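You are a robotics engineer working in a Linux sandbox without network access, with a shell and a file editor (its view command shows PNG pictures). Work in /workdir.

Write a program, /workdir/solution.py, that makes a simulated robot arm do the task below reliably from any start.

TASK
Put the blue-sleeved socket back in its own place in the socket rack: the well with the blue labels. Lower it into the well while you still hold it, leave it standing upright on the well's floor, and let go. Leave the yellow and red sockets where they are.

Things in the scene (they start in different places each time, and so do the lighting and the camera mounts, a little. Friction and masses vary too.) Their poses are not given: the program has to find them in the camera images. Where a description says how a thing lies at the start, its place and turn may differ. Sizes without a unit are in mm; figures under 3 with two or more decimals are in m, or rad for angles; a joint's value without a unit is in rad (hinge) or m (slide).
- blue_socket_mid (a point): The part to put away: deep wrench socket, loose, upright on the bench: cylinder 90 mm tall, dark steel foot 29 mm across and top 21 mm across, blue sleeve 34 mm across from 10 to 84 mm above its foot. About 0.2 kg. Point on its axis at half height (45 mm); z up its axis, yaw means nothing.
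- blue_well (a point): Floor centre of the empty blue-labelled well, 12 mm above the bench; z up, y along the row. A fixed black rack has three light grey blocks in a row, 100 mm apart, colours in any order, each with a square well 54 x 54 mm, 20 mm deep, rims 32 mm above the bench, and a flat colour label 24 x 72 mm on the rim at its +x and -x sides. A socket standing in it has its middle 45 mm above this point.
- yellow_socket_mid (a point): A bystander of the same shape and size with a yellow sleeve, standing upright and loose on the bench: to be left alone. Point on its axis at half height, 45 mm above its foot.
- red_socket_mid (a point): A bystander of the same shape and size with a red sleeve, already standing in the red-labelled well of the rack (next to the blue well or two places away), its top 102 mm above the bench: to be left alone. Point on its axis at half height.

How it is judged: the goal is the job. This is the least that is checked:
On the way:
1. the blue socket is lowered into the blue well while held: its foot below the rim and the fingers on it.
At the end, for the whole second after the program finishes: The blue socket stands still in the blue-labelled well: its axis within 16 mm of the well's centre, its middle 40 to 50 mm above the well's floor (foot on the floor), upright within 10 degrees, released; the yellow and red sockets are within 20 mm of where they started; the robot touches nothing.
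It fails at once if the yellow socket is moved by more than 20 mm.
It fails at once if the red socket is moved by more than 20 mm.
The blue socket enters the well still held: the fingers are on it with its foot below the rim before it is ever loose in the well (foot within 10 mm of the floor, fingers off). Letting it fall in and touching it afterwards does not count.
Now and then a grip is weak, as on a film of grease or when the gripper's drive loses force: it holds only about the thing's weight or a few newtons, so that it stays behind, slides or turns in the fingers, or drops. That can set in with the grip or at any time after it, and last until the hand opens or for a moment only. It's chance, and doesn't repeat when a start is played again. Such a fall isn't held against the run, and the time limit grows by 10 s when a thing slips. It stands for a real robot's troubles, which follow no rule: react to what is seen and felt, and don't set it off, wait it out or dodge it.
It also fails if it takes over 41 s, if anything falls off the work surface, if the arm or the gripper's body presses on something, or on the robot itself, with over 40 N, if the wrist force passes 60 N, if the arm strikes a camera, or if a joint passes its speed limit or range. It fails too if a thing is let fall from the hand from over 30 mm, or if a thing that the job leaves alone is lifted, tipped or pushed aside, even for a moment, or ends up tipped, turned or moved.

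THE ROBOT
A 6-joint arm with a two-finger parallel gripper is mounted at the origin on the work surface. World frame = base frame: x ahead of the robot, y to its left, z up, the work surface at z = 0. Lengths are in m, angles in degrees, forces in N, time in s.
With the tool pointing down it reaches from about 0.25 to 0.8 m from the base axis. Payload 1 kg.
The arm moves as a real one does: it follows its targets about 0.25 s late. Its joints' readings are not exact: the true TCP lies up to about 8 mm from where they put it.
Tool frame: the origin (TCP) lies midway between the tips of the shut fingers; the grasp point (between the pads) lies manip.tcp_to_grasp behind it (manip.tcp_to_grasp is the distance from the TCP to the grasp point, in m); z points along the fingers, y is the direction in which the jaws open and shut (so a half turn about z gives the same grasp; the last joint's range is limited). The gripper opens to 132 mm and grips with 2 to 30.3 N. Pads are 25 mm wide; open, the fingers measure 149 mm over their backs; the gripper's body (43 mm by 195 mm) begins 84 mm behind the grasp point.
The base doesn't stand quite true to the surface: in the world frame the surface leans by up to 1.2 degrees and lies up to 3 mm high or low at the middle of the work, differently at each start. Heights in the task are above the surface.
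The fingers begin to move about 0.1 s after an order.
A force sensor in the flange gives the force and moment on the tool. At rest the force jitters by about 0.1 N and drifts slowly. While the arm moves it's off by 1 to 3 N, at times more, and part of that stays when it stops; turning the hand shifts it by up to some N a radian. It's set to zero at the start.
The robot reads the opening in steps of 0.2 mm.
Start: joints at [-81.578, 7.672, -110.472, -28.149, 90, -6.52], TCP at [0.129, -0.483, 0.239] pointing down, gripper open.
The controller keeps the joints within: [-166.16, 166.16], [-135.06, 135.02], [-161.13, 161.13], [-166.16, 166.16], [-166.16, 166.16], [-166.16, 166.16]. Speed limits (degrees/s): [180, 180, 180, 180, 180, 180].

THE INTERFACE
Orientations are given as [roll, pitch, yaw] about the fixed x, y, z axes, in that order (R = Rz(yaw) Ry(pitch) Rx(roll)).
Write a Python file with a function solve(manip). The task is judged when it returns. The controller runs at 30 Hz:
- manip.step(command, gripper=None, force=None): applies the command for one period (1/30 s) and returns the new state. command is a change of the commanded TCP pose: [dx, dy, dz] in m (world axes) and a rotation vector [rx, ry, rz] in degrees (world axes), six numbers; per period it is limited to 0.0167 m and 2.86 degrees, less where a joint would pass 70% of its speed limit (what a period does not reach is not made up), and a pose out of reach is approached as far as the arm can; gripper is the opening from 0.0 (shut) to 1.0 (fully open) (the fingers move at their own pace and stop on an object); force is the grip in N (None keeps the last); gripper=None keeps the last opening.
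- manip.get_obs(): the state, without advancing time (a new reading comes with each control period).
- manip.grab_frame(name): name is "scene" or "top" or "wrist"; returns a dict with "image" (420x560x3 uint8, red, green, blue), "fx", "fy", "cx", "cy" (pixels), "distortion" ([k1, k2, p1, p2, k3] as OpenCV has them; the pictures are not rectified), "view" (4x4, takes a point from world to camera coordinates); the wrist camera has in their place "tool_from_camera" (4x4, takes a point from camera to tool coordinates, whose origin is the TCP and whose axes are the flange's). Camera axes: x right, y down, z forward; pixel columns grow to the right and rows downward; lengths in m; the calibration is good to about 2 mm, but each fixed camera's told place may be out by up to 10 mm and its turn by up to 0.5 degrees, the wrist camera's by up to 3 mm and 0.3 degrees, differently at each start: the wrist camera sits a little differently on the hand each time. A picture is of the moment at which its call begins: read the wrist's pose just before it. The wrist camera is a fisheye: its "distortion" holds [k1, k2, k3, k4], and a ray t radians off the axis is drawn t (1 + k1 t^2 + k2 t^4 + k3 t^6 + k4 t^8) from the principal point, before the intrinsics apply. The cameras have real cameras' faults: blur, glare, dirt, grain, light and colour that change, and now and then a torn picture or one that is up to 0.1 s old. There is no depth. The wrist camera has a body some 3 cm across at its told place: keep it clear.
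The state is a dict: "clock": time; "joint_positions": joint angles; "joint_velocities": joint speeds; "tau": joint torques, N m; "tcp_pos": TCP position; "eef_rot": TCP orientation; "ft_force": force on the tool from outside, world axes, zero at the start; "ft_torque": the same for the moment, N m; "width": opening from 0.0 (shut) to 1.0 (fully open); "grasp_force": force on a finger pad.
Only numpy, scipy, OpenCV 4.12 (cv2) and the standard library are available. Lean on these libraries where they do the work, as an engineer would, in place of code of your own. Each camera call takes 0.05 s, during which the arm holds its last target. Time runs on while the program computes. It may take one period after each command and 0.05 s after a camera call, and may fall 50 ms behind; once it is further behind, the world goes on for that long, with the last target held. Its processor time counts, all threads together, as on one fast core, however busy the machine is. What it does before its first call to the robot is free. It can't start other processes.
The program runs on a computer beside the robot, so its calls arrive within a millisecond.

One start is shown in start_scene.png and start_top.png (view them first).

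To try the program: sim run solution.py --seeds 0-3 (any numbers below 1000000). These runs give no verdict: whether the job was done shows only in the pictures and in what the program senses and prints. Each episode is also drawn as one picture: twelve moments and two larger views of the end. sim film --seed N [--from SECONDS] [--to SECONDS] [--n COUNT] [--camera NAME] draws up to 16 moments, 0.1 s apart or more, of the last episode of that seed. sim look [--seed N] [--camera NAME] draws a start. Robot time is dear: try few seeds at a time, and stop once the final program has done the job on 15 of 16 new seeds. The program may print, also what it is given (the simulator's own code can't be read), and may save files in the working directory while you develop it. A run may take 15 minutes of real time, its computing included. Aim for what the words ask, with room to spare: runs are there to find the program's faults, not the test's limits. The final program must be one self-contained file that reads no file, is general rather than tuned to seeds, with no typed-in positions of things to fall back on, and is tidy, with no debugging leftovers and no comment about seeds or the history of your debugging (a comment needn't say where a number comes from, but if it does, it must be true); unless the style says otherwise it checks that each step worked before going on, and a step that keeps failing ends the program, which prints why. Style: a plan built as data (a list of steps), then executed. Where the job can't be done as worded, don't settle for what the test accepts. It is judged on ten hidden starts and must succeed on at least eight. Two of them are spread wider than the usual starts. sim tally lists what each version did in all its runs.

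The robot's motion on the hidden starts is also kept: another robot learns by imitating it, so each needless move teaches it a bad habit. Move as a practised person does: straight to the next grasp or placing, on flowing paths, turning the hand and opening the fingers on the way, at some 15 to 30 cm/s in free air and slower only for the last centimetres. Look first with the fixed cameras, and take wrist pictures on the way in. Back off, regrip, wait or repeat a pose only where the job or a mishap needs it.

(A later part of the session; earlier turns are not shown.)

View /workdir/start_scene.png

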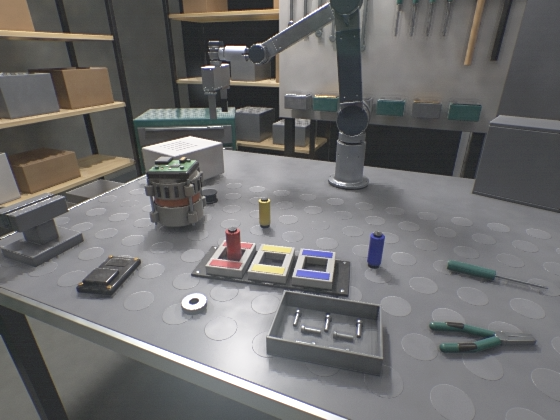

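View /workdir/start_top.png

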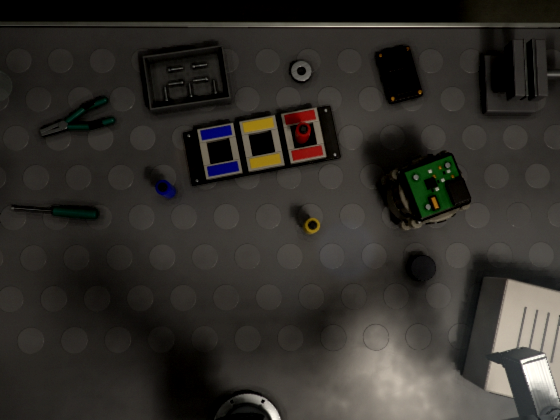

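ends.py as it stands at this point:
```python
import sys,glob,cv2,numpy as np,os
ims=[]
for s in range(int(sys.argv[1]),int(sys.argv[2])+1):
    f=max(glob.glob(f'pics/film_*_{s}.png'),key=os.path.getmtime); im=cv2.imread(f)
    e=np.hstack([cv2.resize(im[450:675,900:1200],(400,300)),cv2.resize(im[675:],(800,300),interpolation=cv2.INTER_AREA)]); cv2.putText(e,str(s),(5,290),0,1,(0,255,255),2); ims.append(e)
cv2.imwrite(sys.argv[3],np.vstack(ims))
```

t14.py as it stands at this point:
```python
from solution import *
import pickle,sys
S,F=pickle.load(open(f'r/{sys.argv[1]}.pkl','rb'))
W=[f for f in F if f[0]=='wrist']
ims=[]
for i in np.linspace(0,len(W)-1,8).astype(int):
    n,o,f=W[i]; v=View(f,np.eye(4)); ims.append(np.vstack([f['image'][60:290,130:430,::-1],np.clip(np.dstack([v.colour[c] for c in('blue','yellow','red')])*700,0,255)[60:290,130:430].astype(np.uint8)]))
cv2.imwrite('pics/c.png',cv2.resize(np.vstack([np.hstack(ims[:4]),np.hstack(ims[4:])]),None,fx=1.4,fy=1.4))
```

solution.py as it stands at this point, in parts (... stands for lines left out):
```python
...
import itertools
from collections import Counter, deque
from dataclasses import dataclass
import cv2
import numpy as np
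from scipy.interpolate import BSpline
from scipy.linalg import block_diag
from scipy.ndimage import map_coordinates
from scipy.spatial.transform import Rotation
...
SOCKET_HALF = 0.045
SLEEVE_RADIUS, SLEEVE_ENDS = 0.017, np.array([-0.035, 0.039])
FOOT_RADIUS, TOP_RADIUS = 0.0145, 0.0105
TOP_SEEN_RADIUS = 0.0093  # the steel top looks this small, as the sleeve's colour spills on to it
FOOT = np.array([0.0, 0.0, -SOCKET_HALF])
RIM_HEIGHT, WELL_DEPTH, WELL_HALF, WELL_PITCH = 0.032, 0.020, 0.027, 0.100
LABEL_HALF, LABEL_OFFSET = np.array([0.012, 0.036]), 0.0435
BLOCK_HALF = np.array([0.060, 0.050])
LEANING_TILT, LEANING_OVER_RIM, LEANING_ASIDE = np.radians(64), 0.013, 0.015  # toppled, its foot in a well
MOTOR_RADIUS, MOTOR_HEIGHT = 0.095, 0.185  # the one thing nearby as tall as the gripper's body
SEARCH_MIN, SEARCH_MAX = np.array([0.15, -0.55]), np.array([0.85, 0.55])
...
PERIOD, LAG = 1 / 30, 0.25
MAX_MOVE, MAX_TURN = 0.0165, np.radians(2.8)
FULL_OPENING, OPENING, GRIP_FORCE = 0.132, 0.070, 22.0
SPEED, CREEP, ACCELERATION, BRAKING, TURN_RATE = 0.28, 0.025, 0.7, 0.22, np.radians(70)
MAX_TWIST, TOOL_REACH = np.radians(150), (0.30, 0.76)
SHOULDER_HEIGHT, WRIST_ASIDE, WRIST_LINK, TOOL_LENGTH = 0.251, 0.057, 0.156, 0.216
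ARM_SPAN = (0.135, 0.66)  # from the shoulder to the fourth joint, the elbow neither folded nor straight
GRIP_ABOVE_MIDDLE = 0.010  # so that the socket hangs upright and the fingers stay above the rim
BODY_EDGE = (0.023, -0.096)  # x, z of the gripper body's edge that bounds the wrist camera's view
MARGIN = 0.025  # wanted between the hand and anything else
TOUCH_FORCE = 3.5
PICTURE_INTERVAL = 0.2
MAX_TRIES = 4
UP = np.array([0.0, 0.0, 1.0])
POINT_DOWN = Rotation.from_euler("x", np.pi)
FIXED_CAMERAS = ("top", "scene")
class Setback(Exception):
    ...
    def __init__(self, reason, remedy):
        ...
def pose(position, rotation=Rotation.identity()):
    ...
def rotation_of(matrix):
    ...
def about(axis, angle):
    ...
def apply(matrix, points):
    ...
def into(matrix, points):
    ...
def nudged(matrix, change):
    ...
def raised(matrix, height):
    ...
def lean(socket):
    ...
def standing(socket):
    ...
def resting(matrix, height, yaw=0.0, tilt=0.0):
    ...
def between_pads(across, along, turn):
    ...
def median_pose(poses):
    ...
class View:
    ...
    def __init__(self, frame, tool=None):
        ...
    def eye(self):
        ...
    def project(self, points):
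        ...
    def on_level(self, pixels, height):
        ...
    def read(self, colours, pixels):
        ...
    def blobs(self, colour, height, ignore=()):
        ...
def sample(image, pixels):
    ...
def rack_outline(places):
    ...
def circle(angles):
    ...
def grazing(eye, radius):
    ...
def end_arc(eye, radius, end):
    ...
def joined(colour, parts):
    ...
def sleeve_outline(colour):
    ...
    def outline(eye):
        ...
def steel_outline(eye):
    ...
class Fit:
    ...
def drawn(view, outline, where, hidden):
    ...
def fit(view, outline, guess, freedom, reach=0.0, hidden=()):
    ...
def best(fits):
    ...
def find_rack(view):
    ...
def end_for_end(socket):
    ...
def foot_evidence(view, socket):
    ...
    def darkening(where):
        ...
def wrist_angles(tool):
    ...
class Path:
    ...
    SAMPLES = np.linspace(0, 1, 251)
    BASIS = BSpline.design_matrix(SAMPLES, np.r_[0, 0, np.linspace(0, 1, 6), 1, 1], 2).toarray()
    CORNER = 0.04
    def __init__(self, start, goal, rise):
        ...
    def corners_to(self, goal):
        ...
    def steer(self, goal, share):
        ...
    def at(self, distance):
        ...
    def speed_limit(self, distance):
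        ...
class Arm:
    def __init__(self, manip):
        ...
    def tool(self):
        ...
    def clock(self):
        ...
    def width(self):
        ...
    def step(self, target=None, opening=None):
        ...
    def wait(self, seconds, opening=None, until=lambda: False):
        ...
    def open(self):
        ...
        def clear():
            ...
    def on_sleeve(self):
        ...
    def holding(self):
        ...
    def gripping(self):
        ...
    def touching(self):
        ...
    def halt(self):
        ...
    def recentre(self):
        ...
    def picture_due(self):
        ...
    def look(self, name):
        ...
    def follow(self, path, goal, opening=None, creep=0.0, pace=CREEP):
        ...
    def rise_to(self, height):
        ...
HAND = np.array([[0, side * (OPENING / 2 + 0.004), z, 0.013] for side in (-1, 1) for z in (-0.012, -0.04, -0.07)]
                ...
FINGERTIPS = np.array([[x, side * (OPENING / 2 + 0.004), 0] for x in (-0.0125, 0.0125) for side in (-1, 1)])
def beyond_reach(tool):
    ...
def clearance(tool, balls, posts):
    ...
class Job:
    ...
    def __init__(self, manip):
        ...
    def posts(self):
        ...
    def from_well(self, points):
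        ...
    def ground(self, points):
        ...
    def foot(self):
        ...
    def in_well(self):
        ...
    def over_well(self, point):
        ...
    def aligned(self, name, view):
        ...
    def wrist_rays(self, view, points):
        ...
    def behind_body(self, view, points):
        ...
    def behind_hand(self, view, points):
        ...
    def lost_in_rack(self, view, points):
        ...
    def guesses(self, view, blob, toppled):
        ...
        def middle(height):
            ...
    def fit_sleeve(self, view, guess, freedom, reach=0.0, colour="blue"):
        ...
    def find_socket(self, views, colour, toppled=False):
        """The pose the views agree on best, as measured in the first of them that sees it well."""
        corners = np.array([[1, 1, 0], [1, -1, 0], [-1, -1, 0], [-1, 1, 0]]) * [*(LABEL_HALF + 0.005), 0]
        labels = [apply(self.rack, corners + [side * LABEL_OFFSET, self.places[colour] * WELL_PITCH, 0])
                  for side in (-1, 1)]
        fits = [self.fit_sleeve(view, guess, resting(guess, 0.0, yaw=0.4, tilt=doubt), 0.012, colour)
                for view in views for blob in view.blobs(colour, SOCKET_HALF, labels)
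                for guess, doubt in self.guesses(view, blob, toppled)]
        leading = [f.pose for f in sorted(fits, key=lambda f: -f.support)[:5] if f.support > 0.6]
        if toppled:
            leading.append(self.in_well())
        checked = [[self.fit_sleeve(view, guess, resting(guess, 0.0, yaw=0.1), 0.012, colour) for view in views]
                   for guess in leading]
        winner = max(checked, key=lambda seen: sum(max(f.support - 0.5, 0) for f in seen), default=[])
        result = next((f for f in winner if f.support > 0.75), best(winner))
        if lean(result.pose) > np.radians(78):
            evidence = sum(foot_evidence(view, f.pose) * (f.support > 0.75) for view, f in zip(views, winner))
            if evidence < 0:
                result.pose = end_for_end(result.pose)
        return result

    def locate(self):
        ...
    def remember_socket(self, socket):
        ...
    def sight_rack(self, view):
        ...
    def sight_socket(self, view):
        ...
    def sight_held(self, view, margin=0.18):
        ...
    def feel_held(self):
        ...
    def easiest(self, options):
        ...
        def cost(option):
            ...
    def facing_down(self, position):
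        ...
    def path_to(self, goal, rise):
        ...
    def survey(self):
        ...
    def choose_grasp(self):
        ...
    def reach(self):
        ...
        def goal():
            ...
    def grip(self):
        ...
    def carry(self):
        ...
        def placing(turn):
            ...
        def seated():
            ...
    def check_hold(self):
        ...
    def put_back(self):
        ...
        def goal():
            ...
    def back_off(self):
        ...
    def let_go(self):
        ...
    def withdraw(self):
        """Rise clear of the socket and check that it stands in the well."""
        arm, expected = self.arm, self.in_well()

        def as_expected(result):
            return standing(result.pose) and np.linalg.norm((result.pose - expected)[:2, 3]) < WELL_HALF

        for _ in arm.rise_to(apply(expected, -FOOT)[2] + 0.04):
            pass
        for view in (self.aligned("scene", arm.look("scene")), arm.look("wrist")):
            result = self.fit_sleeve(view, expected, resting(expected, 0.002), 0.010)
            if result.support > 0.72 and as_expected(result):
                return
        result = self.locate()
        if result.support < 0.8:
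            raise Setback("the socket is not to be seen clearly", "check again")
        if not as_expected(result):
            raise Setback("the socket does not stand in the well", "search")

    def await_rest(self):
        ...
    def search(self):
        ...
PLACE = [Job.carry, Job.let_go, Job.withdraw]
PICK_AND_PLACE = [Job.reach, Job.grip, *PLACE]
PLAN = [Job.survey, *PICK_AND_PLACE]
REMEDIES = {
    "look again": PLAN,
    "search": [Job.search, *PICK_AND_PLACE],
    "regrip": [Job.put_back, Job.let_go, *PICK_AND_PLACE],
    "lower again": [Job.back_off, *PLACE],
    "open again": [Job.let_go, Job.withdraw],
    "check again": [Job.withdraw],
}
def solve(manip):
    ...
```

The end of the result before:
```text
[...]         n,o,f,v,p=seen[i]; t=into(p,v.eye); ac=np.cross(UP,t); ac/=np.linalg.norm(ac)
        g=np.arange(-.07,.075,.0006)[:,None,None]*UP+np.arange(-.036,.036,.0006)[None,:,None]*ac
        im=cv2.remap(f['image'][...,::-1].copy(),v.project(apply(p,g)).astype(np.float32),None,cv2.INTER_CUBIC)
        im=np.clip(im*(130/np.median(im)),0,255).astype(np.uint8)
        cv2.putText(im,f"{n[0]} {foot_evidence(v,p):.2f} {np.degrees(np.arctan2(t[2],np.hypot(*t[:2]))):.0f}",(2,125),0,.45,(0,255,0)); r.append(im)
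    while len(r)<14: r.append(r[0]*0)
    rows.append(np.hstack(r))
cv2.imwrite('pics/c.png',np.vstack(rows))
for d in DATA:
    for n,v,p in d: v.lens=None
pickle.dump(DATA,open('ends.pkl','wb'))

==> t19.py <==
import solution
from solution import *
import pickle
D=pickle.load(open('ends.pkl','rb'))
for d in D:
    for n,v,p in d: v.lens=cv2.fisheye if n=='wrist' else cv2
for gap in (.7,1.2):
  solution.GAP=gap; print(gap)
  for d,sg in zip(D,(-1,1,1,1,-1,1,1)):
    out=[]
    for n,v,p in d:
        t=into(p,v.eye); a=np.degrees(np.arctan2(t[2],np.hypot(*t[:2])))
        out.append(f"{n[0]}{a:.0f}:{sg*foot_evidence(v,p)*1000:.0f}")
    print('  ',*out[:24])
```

```bash
cd /workdir && cat > t21.py <<'E'
import solution
from solution import *
import pickle,sys
np.set_printoptions(precision=2,suppress=True,linewidth=200)
class M:
    tcp_to_grasp=.0115
    def __init__(s,F): s.F=F; s.i=0
    def get_obs(s): return s.F[s.i][1]
    def grab_frame(s,n): s.i+=1; return s.F[s.i-1][2]
S,F=pickle.load(open('r/071759_9969.pkl','rb'))
m=M(F); j=Job(m); j.survey(); print(j.rack[:3,3],{k:v[:3,3] for k,v in j.rack_by_camera.items()})
rows=[[],[]]
while m.i<len(F):
    n,o,f=F[m.i]; v=j.arm.look(n)
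    if o['clock']<7:
        if n=='wrist': j.sight_rack(v)
        continue
    if o['clock']>9.3: break
    if n!='wrist': j.aligned(n,v)
    lean_=pose([.638,-.137,.044],Rotation.from_euler('ZY',[np.arctan2(28,43.6),LEANING_TILT]))
    for r,g in zip(rows,(j.in_well(),lean_)):
        ft=j.fit_sleeve(v,g,resting(g,0.0,yaw=.1),.012)
        _,_,px,_=drawn(v,sleeve_outline('blue'),ft.pose,[j.behind_body,j.lost_in_rack])
        c=v.project(j.in_well()[None,:3,3])[0].round().astype(int); K=4;H=30
        im=cv2.resize(f['image'][c[1]-H:c[1]+H,c[0]-H:c[0]+H,::-1].copy(),None,fx=K,fy=K,interpolation=cv2.INTER_CUBIC)
        for p in px: cv2.circle(im,tuple(((p-c+H+.5)*K).astype(int)),1,(0,255,0),-1)
        cv2.putText(im,f'{n} {ft.support:.2f} n{len(px)}',(2,14),0,.5,(0,255,255)); r.append(im)
        print(round(o['clock'],2),n,ft.pose[:3,3]*1e3,round(ft.support,2),len(px))
cv2.imwrite('pics/c.png',np.vstack([np.hstack(r[:6]) for r in rows]))
E
python t21.py
```

View /workdir/pics/c.png

```text
[ 0.63 -0.15  0.03] {'top': array([ 0.63, -0.15,  0.03]), 'scene': array([ 0.63, -0.13,  0.03])}
8.1 scene [ 637.96 -136.05   56.25] 0.71 29
8.1 scene [ 635.67 -137.48   44.  ] 0.89 31
8.15 wrist [ 634.67 -140.12   56.25] 0.69 32
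8.15 wrist [ 645.57 -139.39   44.  ] 0.54 23
8.2 wrist [ 634.31 -142.36   56.25] 0.53 32
8.2 wrist [ 651.62 -130.15   44.  ] 0.56 32
8.25 top [ 630.42 -143.24   56.25] 0.33 37
8.25 top [ 626.74 -150.87   44.  ] 0.39 23
8.3 scene [ 638.59 -136.06   56.25] 0.77 29
8.3 scene [ 635.7  -137.81   44.  ] 0.96 31
9.04 wrist [ 634.71 -139.88   56.25] 0.65 34
9.04 wrist [ 644.73 -137.24   44.  ] 0.52 23
9.09 top [ 611.07 -135.16   56.25] 0.4 35
9.09 top [ 639.02 -151.42   44.  ] 0.31 25
9.14 scene [ 636.84 -137.09   56.25] 0.73 33
9.14 scene [ 635.19 -138.02   44.  ] 0.92 31
```

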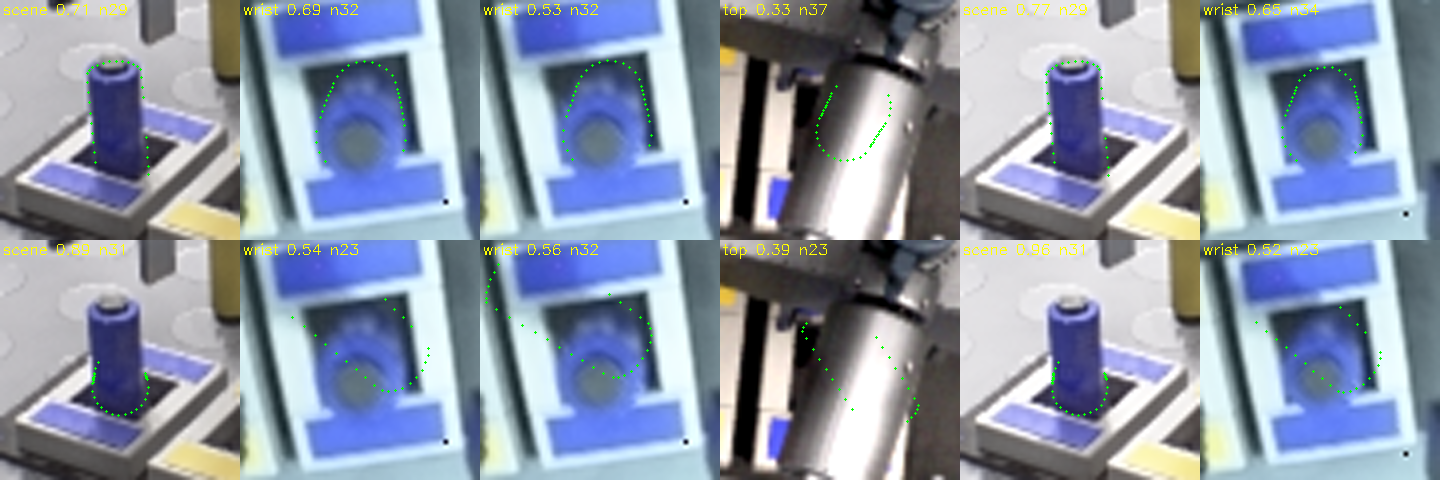

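```bash
cd /workdir && cat > t22.py <<'E'
import solution
from solution import *
import pickle,sys,glob
np.set_printoptions(precision=2,suppress=True,linewidth=200)
class M:
    tcp_to_grasp=.0115
    def __init__(s,F): s.F=F; s.i=0
    def get_obs(s): return s.F[s.i][1]
    def grab_frame(s,n): s.i+=1; return s.F[s.i-1][2]
def fill(j,v,p):
    pts=apply(p,np.outer(np.linspace(-.012,.03,8),UP)); ok=~j.lost_in_rack(v,pts)
    return np.percentile(sample(v.colour['blue'],v.project(pts)),15)
out=[]
for k in sorted(glob.glob('r/*.pkl')):
    try:
        S,F=pickle.load(open(k,'rb'))
        if F[0][0]!='top' or F[1][0]!='scene' or F[2][0]!='wrist': continue
        m=M(F); j=Job(m); j.survey()
    except Exception as e: continue
    res=[]
    while m.i<len(F)-1:
        n,o,f=F[m.i]
        if n=='wrist' and F[m.i+1][0]!='top' : 
            v=j.arm.look(n)
            if not res: j.sight_rack(v)
            continue
        if n=='scene' and F[m.i+1][0]=='wrist' and F[m.i-1][0]!='top': idx=(m.i,m.i+1); tag='END'; nxt=m.i+2
        elif n=='wrist' and m.i+2<len(F): idx=(m.i+2,m.i); tag='loc'; nxt=m.i+3
        else: m.i+=1; continue
        r=[]
        for i in idx:
            m.i=i; v=j.arm.look(F[i][0])
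            if F[i][0]=='scene': j.aligned('scene',v)
            ft=j.fit_sleeve(v,j.in_well(),resting(j.in_well(),.002),.010); r+=[ft.support]
            if F[i][0]=='scene': r+=[fill(j,v,ft.pose)]
        m.i=nxt; res.append(f"{tag}{o['clock']:.0f}{np.array(r)}")
    print(k[2:-4],*res[:3],*[x for x in res[3:] if 'END' in x])
E
python t22.py
```

```text
000 loc11[0.89 0.46 0.84]
001 loc11[0.93 0.37 0.79]
002 loc10[0.78 0.32 0.74]
065332_5373 loc5[0.07 0.01 0.15] loc5[0.07 0.01 0.15]
065336_5837 loc6[0.24 0.01 0.08] loc7[ 0.31 -0.    0.03] loc11[ 0.24 -0.    0.16]
065400_8412
065406_4672
065414_4571 loc7[0.38 0.   0.48] loc7[ 0.38 -0.    0.65] loc11[0.36 0.   0.48]
065718_8412
065719_9219 loc6[0.03 0.01 0.04] loc6[0.03 0.01 0.27] loc9[ 0. -0.  0.]
065723_4571 loc7[0.32 0.   0.46] loc7[0.32 0.   0.54]
065732_4672 loc8[0.35 0.01 0.33] loc9[0.33 0.01 0.68] loc9[0.33 0.01 0.65]
070035_7549 loc9[1.   0.46 0.71] loc10[1.   0.48 0.67] loc10[1.   0.47 0.67]
070044_4836 loc10[0.88 0.42 0.59] loc10[0.88 0.43 0.78] loc11[0.88 0.43 0.53]
070055_4405
070109_4537
070113_5594
070119_6556 loc8[0.89 0.26 0.82] loc9[0.89 0.26 0.76] loc9[0.86 0.26 0.85]
070124_6751
070132_5136 loc8[0.85 0.38 0.56] loc8[0.85 0.38 0.45] loc9[0.85 0.38 0.48]
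070343_7549 END9[1.   0.47 0.62]
070346_5136 END7[0.85 0.37 0.51]
070347_4836 END8[0.88 0.42 0.88]
070348_6556 END8[0.89 0.26 0.75]
070408_7452 END7[0.89 0.46 0.78]
070409_4498 END7[0.88 0.5  0.82]
070410_8564 END8[0.83 0.39 0.97]
070418_6126 END10[0.88 0.36 0.47]
070456_5489 END8[0.86 0.34 0.73]
070456_6493 END8[0.86 0.43 0.8 ]
070457_4505 END8[0.86 0.42 0.72]
070458_5879 END9[0.88 0.37 0.94]
070727_3574
070728_5639
070752_4718 loc6[0.14 0.02 0.08] loc6[0.11 0.02 0.08] loc8[0.14 0.02 0.22] END19[0.83 0.49 1.  ]
070802_3989
070812_7990 loc8[0.15 0.   0.56] loc8[ 0.28 -0.    0.59] loc10[0.2  0.   0.31]
070814_5920 loc7[0.07 0.01 0.11] loc7[0.06 0.01 0.06] loc9[0.06 0.01 0.07]
070827_8500 loc6[0.35 0.09 0.12] loc6[0.32 0.07 0.41] loc6[0.37 0.05 0.41] END17[0.69 0.19 0.77]
071126_5920 loc7[0.07 0.01 0.24] loc7[0.06 0.01 0.06] loc9[0.07 0.   0.37] END21[0.89 0.35 0.83]
071141_7990 loc8[ 0.15 -0.01  0.56] loc8[0.19 0.01 0.53] loc10[0.23 0.   0.36]
071144_3989 loc6[ 0.25 -0.04  0.18] loc7[ 0.32 -0.03  0.15] loc9[ 0.36 -0.04  0.29] END20[0.28 0.   0.37]
071223_4970 loc7[0.34 0.   0.51] loc7[0.34 0.   0.55] loc7[0.34 0.   0.54]
071449_4970 loc7[0.28 0.   0.53] loc7[0.28 0.   0.51] loc8[0.3  0.   0.54] END17[0.85 0.33 0.91]
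071451_5920 loc7[0.07 0.01 0.06] loc7[0.09 0.01 0.15] loc9[0.11 0.   0.3 ] END19[0.87 0.36 0.82]
071452_3989 loc7[ 0.32 -0.03  0.13] loc7[0.12 0.   0.1 ] loc9[ 0.36 -0.04  0.32] END20[0.88 0.4  0.93]
071507_7990 loc8[ 0.15 -0.01  0.59] loc8[0.19 0.   0.62] loc10[ 0.16 -0.    0.32]
071759_9969 END8[0.71 0.34 0.69] loc8[0.77 0.35 0.53] loc9[0.73 0.34 0.65] END20[0.73 0.09 0.55]
```

```bash
cd /workdir && python - <<'E'
s=open('solution.py').read()
def rep(a,b):
    global s
    assert s.count(a)==1,a
    s=s.replace(a,b)
rep('''        for view in (self.aligned("scene", arm.look("scene")), arm.look("wrist")):
            result = self.fit_sleeve(view, expected, resting(expected, 0.002), 0.010)
            if result.support > 0.72 and as_expected(result):
''','''        # From above, the well's own edges look somewhat like the sleeve's: that view must fit better.
        for view, enough in ((self.aligned("scene", arm.look("scene")), 0.55), (arm.look("wrist"), 0.72)):
            result = self.fit_sleeve(view, expected, resting(expected, 0.002), 0.010)
            if result.support > enough and as_expected(result):
''')
rep('''        leading = [f.pose for f in sorted(fits, key=lambda f: -f.support)[:5] if f.support > 0.6]
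        if toppled:
            leading.append(self.in_well())
        checked = [[self.fit_sleeve(view, guess, resting(guess, 0.0, yaw=0.1), 0.012, colour) for view in views]
                   for guess in leading]
        winner = max(checked, key=lambda seen: sum(max(f.support - 0.5, 0) for f in seen), default=[])
''','''        leading = [(f.pose, 0.0) for f in sorted(fits, key=lambda f: -f.support)[:5] if f.support > 0.6]
        if toppled:
            leading.append((self.in_well(), 0.35))  # with a head start, as the labels hide much of it
        winner, highest = [], 0.0
        for guess, head_start in leading:
            seen = [self.fit_sleeve(view, guess, resting(guess, 0.0, yaw=0.1), 0.012, colour) for view in views]
            score = sum(max(f.support - 0.5, 0) for f in seen) + head_start * (best(seen).support > 0.65)
            if score > highest:
                winner, highest = seen, score
''')
open('solution.py','w').write(s)
E
cat > t23.py <<'E'
from solution import *
import pickle,glob
np.set_printoptions(precision=0,suppress=True,linewidth=200)
exec(open('t22.py').read().split('def fill')[0].split('linewidth=200)')[1])
for k in sorted(glob.glob('r/*.pkl')):
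    try:
        S,F=pickle.load(open(k,'rb'))
        if F[0][0]!='top' or F[1][0]!='scene' or F[2][0]!='wrist': continue
        m=M(F); j=Job(m); j.survey()
    except Exception as e: continue
    res=[]
    while m.i<len(F)-2 and len(res)<5:
        n=F[m.i][0]
        if n=='wrist' and F[m.i+1][0]=='top':
            r=j.locate(); res.append(f"{into(j.rack,r.pose[:3,3])[:2]*1e3}L{np.degrees(lean(r.pose)):.0f}s{r.support:.2f}")
        else:
            v=j.arm.look(n)
            if n=='wrist' and not res: j.sight_rack(v)
    if res: print(k[2:-4],*res)
E
python t23.py
```

```text
000 [1. 3.]L0s0.84
001 [5. 0.]L0s0.79
002 [-2.  4.]L0s0.80
065332_5373 [-101. -185.]L0s0.89 [-101. -185.]L0s0.91
065336_5837 [ -94. -126.]L0s1.00 [ -94. -126.]L0s1.00 [ -92. -125.]L0s0.81 [ -92. -125.]L0s0.81
065414_4571 [-6.  8.]L66s0.78 [-11.  10.]L66s0.97 [-8.  6.]L64s1.00 [-8.  5.]L64s0.96 [-8.  7.]L65s0.90
065719_9219 [ 125. -333.]L90s0.77 [ 127. -337.]L90s1.00 [ 119. -333.]L90s0.91 [ 119. -333.]L90s0.91
065723_4571 [ 0. 12.]L63s0.98 [ 0. 12.]L63s0.98
065732_4672 [ 11. -13.]L63s0.92 [ 11. -14.]L65s0.93 [ 11. -13.]L65s0.88 [ 11. -14.]L63s0.92 [ 11. -13.]L65s0.93
070035_7549 [13. -0.]L0s1.00 [13.  8.]L0s0.76 [12. -0.]L0s1.00 [13. -0.]L0s1.00 [11. -0.]L0s1.00
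070044_4836 [11.  8.]L0s0.88 [11.  8.]L0s0.88 [11.  8.]L0s0.88 [11.  8.]L0s0.88 [11.  8.]L0s0.88
070119_6556 [ 7. -2.]L0s0.79 [ 6. -2.]L0s0.79 [ 6. -2.]L0s0.79 [ 6. -2.]L0s0.85 [ 2. -2.]L0s0.94
070132_5136 [12.  9.]L0s0.85 [12.  9.]L0s0.85 [12.  9.]L0s0.85 [-2.  4.]L0s0.97 [-1.  4.]L0s1.00
070752_4718 [-150.  -28.]L90s1.00 [-151.  -30.]L87s1.00 [-146.  -28.]L89s1.00 [-146.  -28.]L89s1.00
070812_7990 [-23. 206.]L91s1.00 [-23. 206.]L91s1.00 [-20. 200.]L89s0.89 [-20. 200.]L89s0.98
070814_5920 [-200.   71.]L90s0.91 [-200.   71.]L90s0.91 [-201.   72.]L91s0.93 [-201.   71.]L91s0.96
070827_8500 [ 6. 14.]L0s0.70 [-124.  -70.]L90s0.82 [-130.  -74.]L91s0.93 [-127.  -71.]L90s0.75 [-126.  -71.]L90s0.75
071126_5920 [-188.   75.]L90s0.91 [-188.   75.]L90s0.91 [-189.   75.]L91s0.96 [-189.   75.]L91s0.93
071141_7990 [-19. 199.]L90s1.00 [-18. 199.]L90s1.00 [-15. 194.]L89s0.91 [-15. 194.]L89s0.96 [-18. 198.]L91s0.93
071144_3989 [-184.  150.]L89s1.00 [-184.  149.]L90s1.00 [-184.  147.]L91s1.00 [-184.  147.]L91s1.00 [-4. 14.]L65s0.89
071223_4970 [14.  4.]L65s1.00 [14.  4.]L65s1.00 [13.  4.]L65s1.00 [-19.   1.]L64s0.94 [13.  4.]L65s1.00
071449_4970 [2. 4.]L65s0.76 [14.  5.]L65s1.00 [14.  5.]L65s1.00
071451_5920 [-179.   75.]L90s0.91 [-179.   76.]L90s0.91 [-180.   76.]L91s0.98 [-180.   76.]L91s0.93
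071452_3989 [-183.  147.]L90s1.00 [-183.  148.]L89s1.00 [-183.  146.]L91s1.00 [-183.  146.]L91s0.98
071507_7990 [-17. 200.]L90s1.00 [-18. 200.]L90s1.00 [-14. 195.]L89s0.98 [-14. 195.]L89s1.00 [-16. 200.]L90s0.93
071759_9969 [9. 2.]L0s0.77 [8. 1.]L0s0.73 [9. 2.]L0s0.71 [9. 2.]L0s0.77 [7. 1.]L0s0.70
```

```bash
cd /workdir && sim run solution.py --seeds 109 | grep -v drawn; sim run solution.py --seeds 112-115 | grep -v drawn; python ends.py 112 115 pics/e1.png
```

View /workdir/pics/e1.png

```text
seed 109: ran (9.51 s, 0.21 s of it while the program computed)
  peaks (forces smoothed over 0.04 s; joint_speed as a share of its limit): {'wrist_N': 14.82, 'joint_speed': 0.23}
  printed:
    8.2 s: the blue socket stands in its well.
1 run
seed 112: ran (9.42 s, 0.22 s of it while the program computed)
  peaks (forces smoothed over 0.04 s; joint_speed as a share of its limit): {'wrist_N': 17.34, 'joint_speed': 0.25}
  printed:
    8.1 s: the blue socket stands in its well.
seed 113: ran (8.76 s, 0.19 s of it while the program computed)
  peaks (forces smoothed over 0.04 s; joint_speed as a share of its limit): {'wrist_N': 4.97, 'joint_speed': 0.27}
  printed:
    7.4 s: the blue socket stands in its well.
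seed 114: ran (8.36 s, 0.21 s of it while the program computed)
  peaks (forces smoothed over 0.04 s; joint_speed as a share of its limit): {'wrist_N': 13.34, 'joint_speed': 0.23}
  printed:
    7.0 s: the blue socket stands in its well.
seed 115: ran (9.6 s, 0.2 s of it while the program computed)
  peaks (forces smoothed over 0.04 s; joint_speed as a share of its limit): {'wrist_N': 12.44, 'joint_speed': 0.23}
  printed:
    8.2 s: the blue socket stands in its well.
4 run
```

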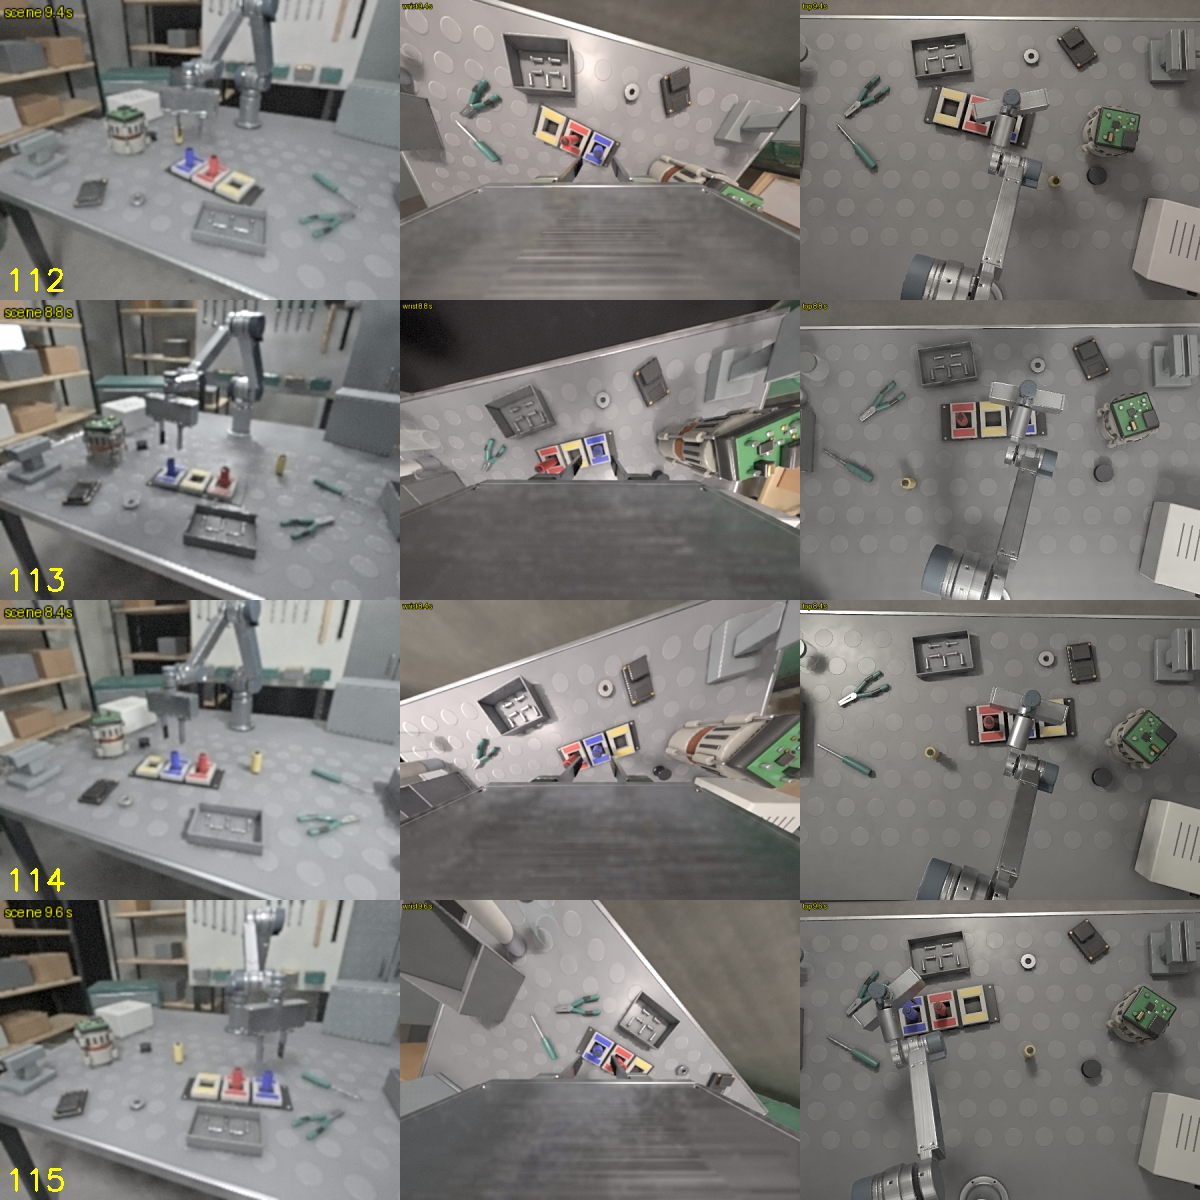

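```bash
cd /workdir && sim run solution.py --seeds 116-119 | grep -v drawn; python ends.py 116 119 pics/e1.png; sim run solution.py --seeds 120-123 | grep -v drawn; python ends.py 120 123 pics/e2.png
```

View /workdir/pics/e1.png

View /workdir/pics/e2.png

```text
seed 116: ran (9.02 s, 0.21 s of it while the program computed)
  peaks (forces smoothed over 0.04 s; joint_speed as a share of its limit): {'wrist_N': 11.97, 'joint_speed': 0.29}
  printed:
    7.7 s: the blue socket stands in its well.
seed 117: ran (8.47 s, 0.23 s of it while the program computed)
  peaks (forces smoothed over 0.04 s; joint_speed as a share of its limit): {'wrist_N': 10.35, 'joint_speed': 0.29}
  printed:
    7.1 s: the blue socket stands in its well.
seed 118: ran (11.12 s, 0.2 s of it while the program computed)
  peaks (forces smoothed over 0.04 s; joint_speed as a share of its limit): {'wrist_N': 12.27, 'joint_speed': 0.23}
  printed:
    9.8 s: the blue socket stands in its well.
seed 119: ran (8.76 s, 0.19 s of it while the program computed)
  peaks (forces smoothed over 0.04 s; joint_speed as a share of its limit): {'wrist_N': 12.03, 'joint_speed': 0.31}
  printed:
    7.4 s: the blue socket stands in its well.
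4 run
seed 120: ran (8.84 s, 0.24 s of it while the program computed)
  peaks (forces smoothed over 0.04 s; joint_speed as a share of its limit): {'wrist_N': 11.28, 'joint_speed': 0.33}
  printed:
    7.5 s: the blue socket stands in its well.
seed 121: ran (8.79 s, 0.23 s of it while the program computed)
  peaks (forces smoothed over 0.04 s; joint_speed as a share of its limit): {'wrist_N': 16.8, 'joint_speed': 0.22}
  printed:
    7.4 s: the blue socket stands in its well.
seed 122: ran (8.59 s, 0.23 s of it while the program computed)
  peaks (forces smoothed over 0.04 s; joint_speed as a share of its limit): {'wrist_N': 11.52, 'joint_speed': 0.28}
  printed:
    7.2 s: the blue socket stands in its well.
seed 123: ran (9.41 s, 0.26 s of it while the program computed)
  peaks (forces smoothed over 0.04 s; joint_speed as a share of its limit): {'wrist_N': 18.48, 'joint_speed': 0.25}
  printed:
    8.1 s: the blue socket stands in its well.
4 run
```

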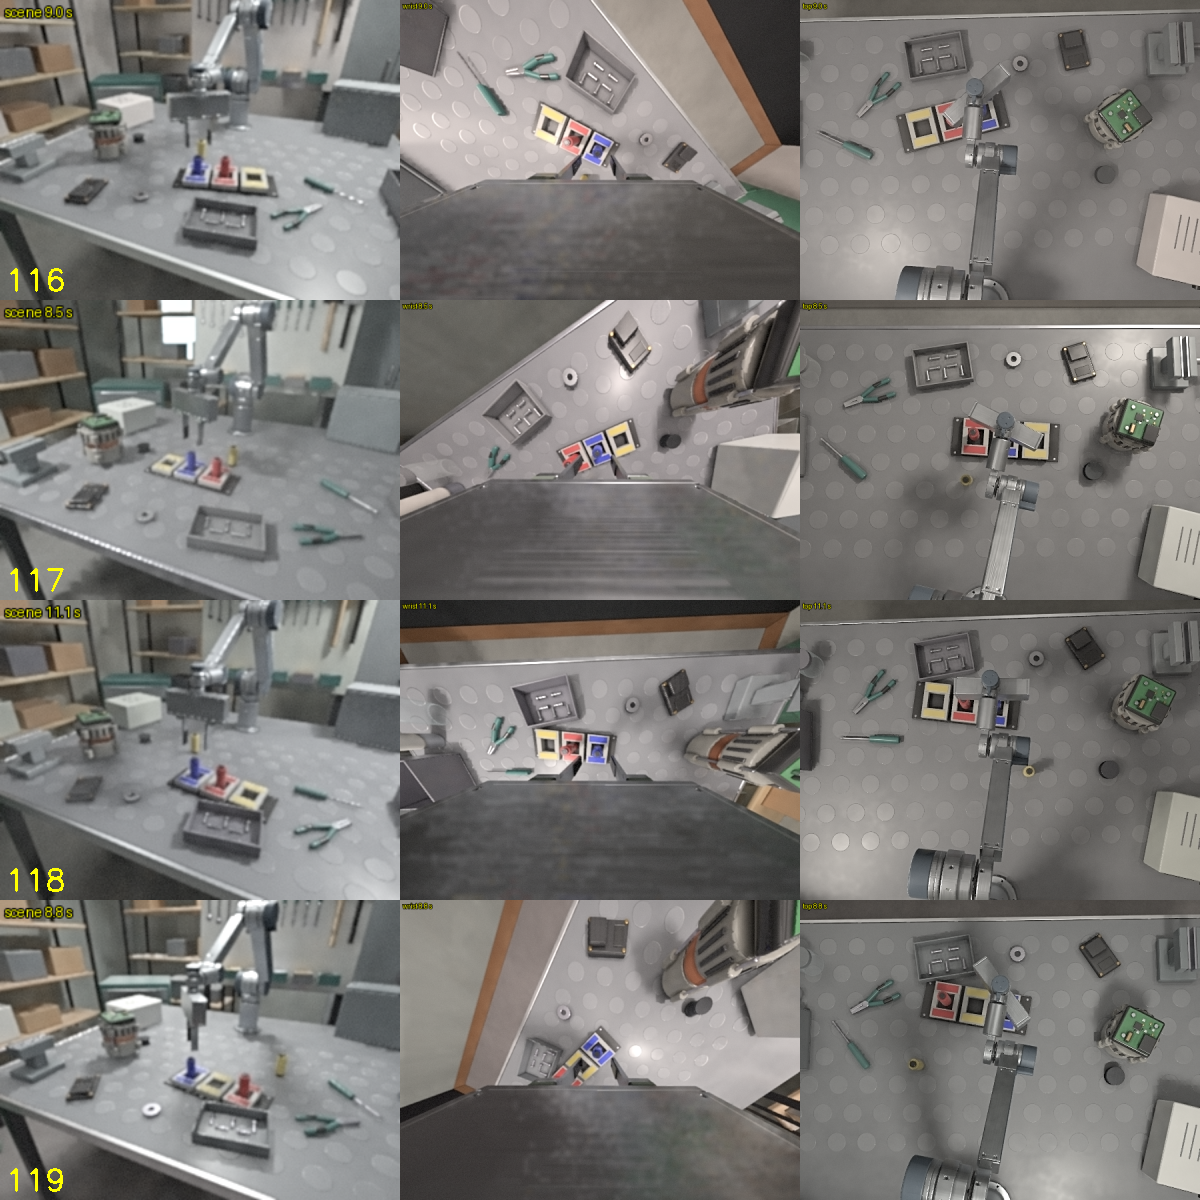

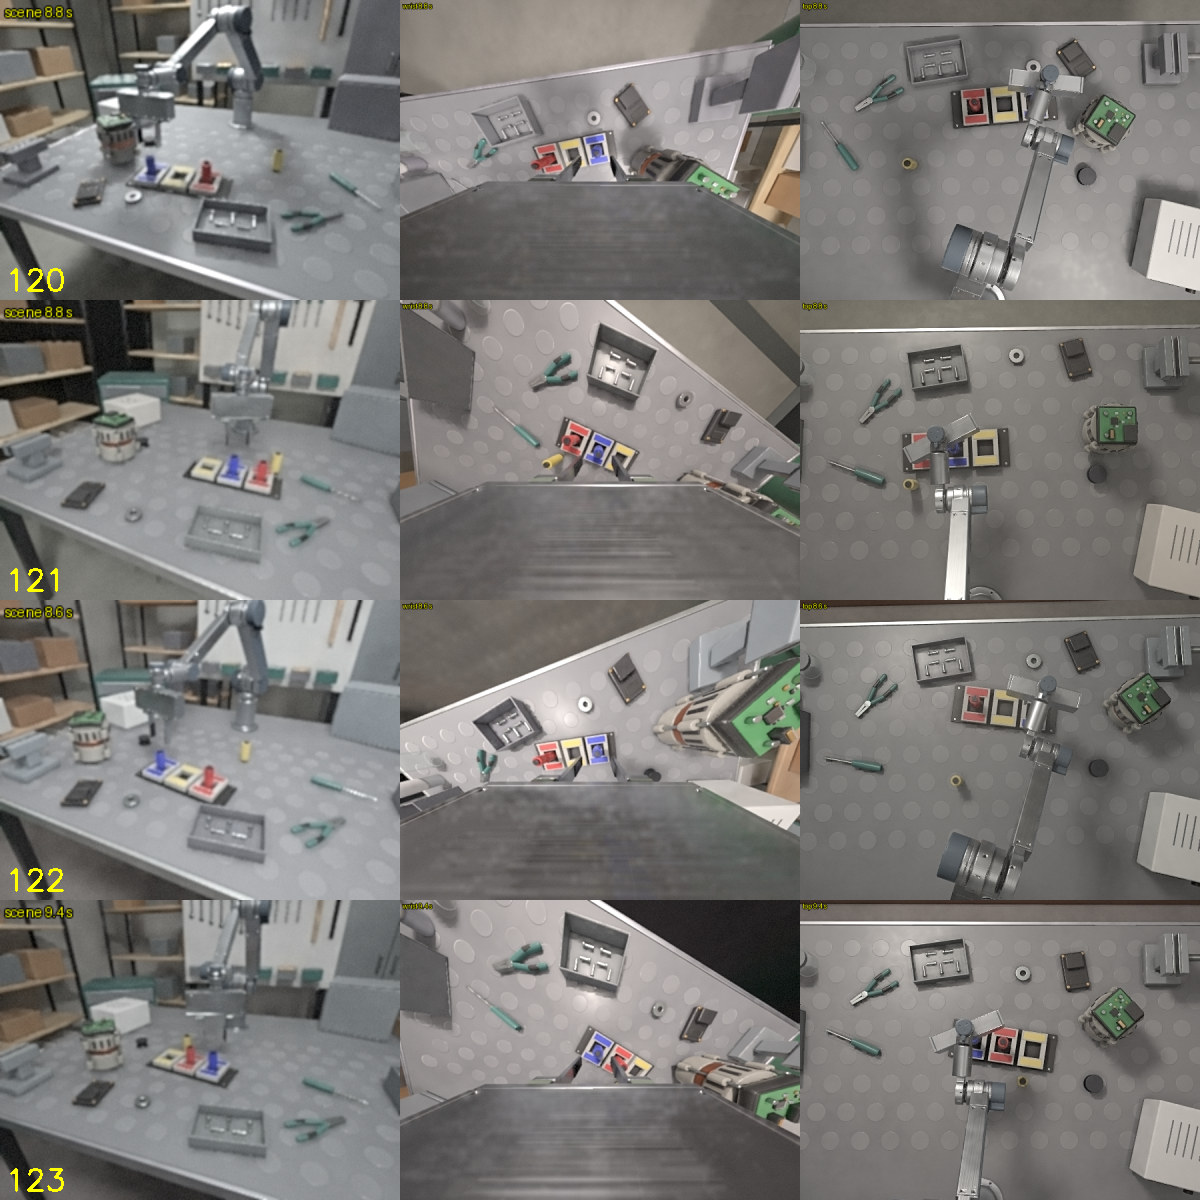

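```bash
cd /workdir && sim run solution.py --seeds 124-127 | grep -v drawn; python ends.py 124 127 pics/e1.png; sim tally; grep -nE "seed|open\(|pickle|TODO" solution.py; awk 'length>120' solution.py
```

View /workdir/pics/e1.png

```text
seed 124: ran (9.42 s, 0.23 s of it while the program computed)
  peaks (forces smoothed over 0.04 s; joint_speed as a share of its limit): {'wrist_N': 11.51, 'joint_speed': 0.29}
  printed:
    8.1 s: the blue socket stands in its well.
seed 125: ran (8.74 s, 0.23 s of it while the program computed)
  peaks (forces smoothed over 0.04 s; joint_speed as a share of its limit): {'wrist_N': 9.02, 'joint_speed': 0.23}
  printed:
    7.4 s: the blue socket stands in its well.
seed 126: ran (9.57 s, 0.21 s of it while the program computed)
  peaks (forces smoothed over 0.04 s; joint_speed as a share of its limit): {'wrist_N': 9.26, 'joint_speed': 0.26}
  printed:
    8.2 s: the blue socket stands in its well.
seed 127: ran (8.4 s, 0.25 s of it while the program computed)
  peaks (forces smoothed over 0.04 s; joint_speed as a share of its limit): {'wrist_N': 12.81, 'joint_speed': 0.26}
  printed:
    7.0 s: the blue socket stands in its well.
4 run
versions 1-5: 33 runs
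version 6, dev.py: 4 runs, on seeds 8-11; peak wrist force 61 N, highest fall 94 mm, largest shift of a thing to be left alone 0 mm
version 7, dev.py: 4 runs, on seeds 8-11; peak wrist force 22 N, highest fall 92 mm, largest shift of a thing to be left alone 17 mm
version 8, dev.py: 8 runs, on seeds 12-19; peak wrist force 19 N, highest fall 13 mm, largest shift of a thing to be left alone 0 mm
version 9, dev.py: 8 runs, on seeds 12-15,20-23; peak wrist force 18 N, highest fall 0 mm, largest shift of a thing to be left alone 0 mm
version 10, dev.py: 4 runs, on seeds 24-27; peak wrist force 12 N, highest fall 0 mm, largest shift of a thing to be left alone 0 mm
version 11, dev.py: 3 runs, on seeds 28-30; peak wrist force 8 N, highest fall 67 mm, largest shift of a thing to be left alone 0 mm
version 12, dev.py: 4 runs, on seeds 31-34; peak wrist force 14 N, highest fall 95 mm, largest shift of a thing to be left alone 55 mm
version 13, dev.py: 4 runs, on seeds 32-35; peak wrist force 14 N, highest fall 93 mm, largest shift of a thing to be left alone 48 mm
version 14, dev.py: 4 runs, on seeds 32-35; peak wrist force 26 N, highest fall 73 mm, largest shift of a thing to be left alone 53 mm
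version 15, solution.py: 12 runs, on seeds 100-111; peak wrist force 25 N, highest fall 0 mm, largest shift of a thing to be left alone 0 mm
version 16, dev.py: 1 runs, on seeds 109; peak wrist force 12 N, highest fall 0 mm, largest shift of a thing to be left alone 0 mm
version 17, solution.py as it stands: 17 runs, on seeds 109,112-127; peak wrist force 18 N, highest fall 0 mm, largest shift of a thing to be left alone 0 mm
439:    def open(self):
923:        if not self.arm.open():
966:        arm.open()
```

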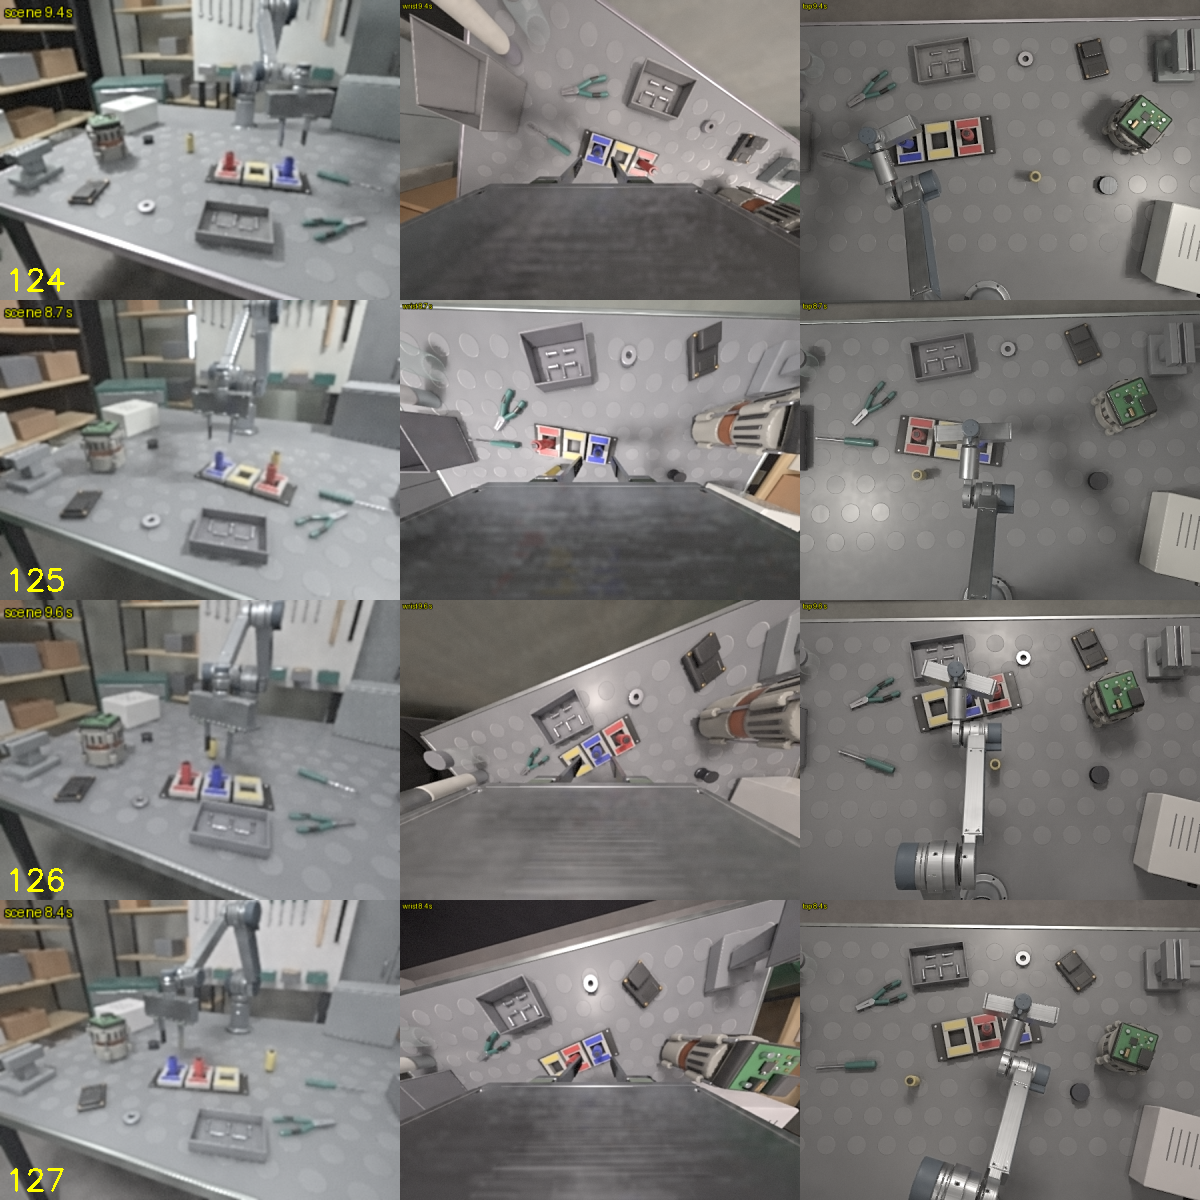

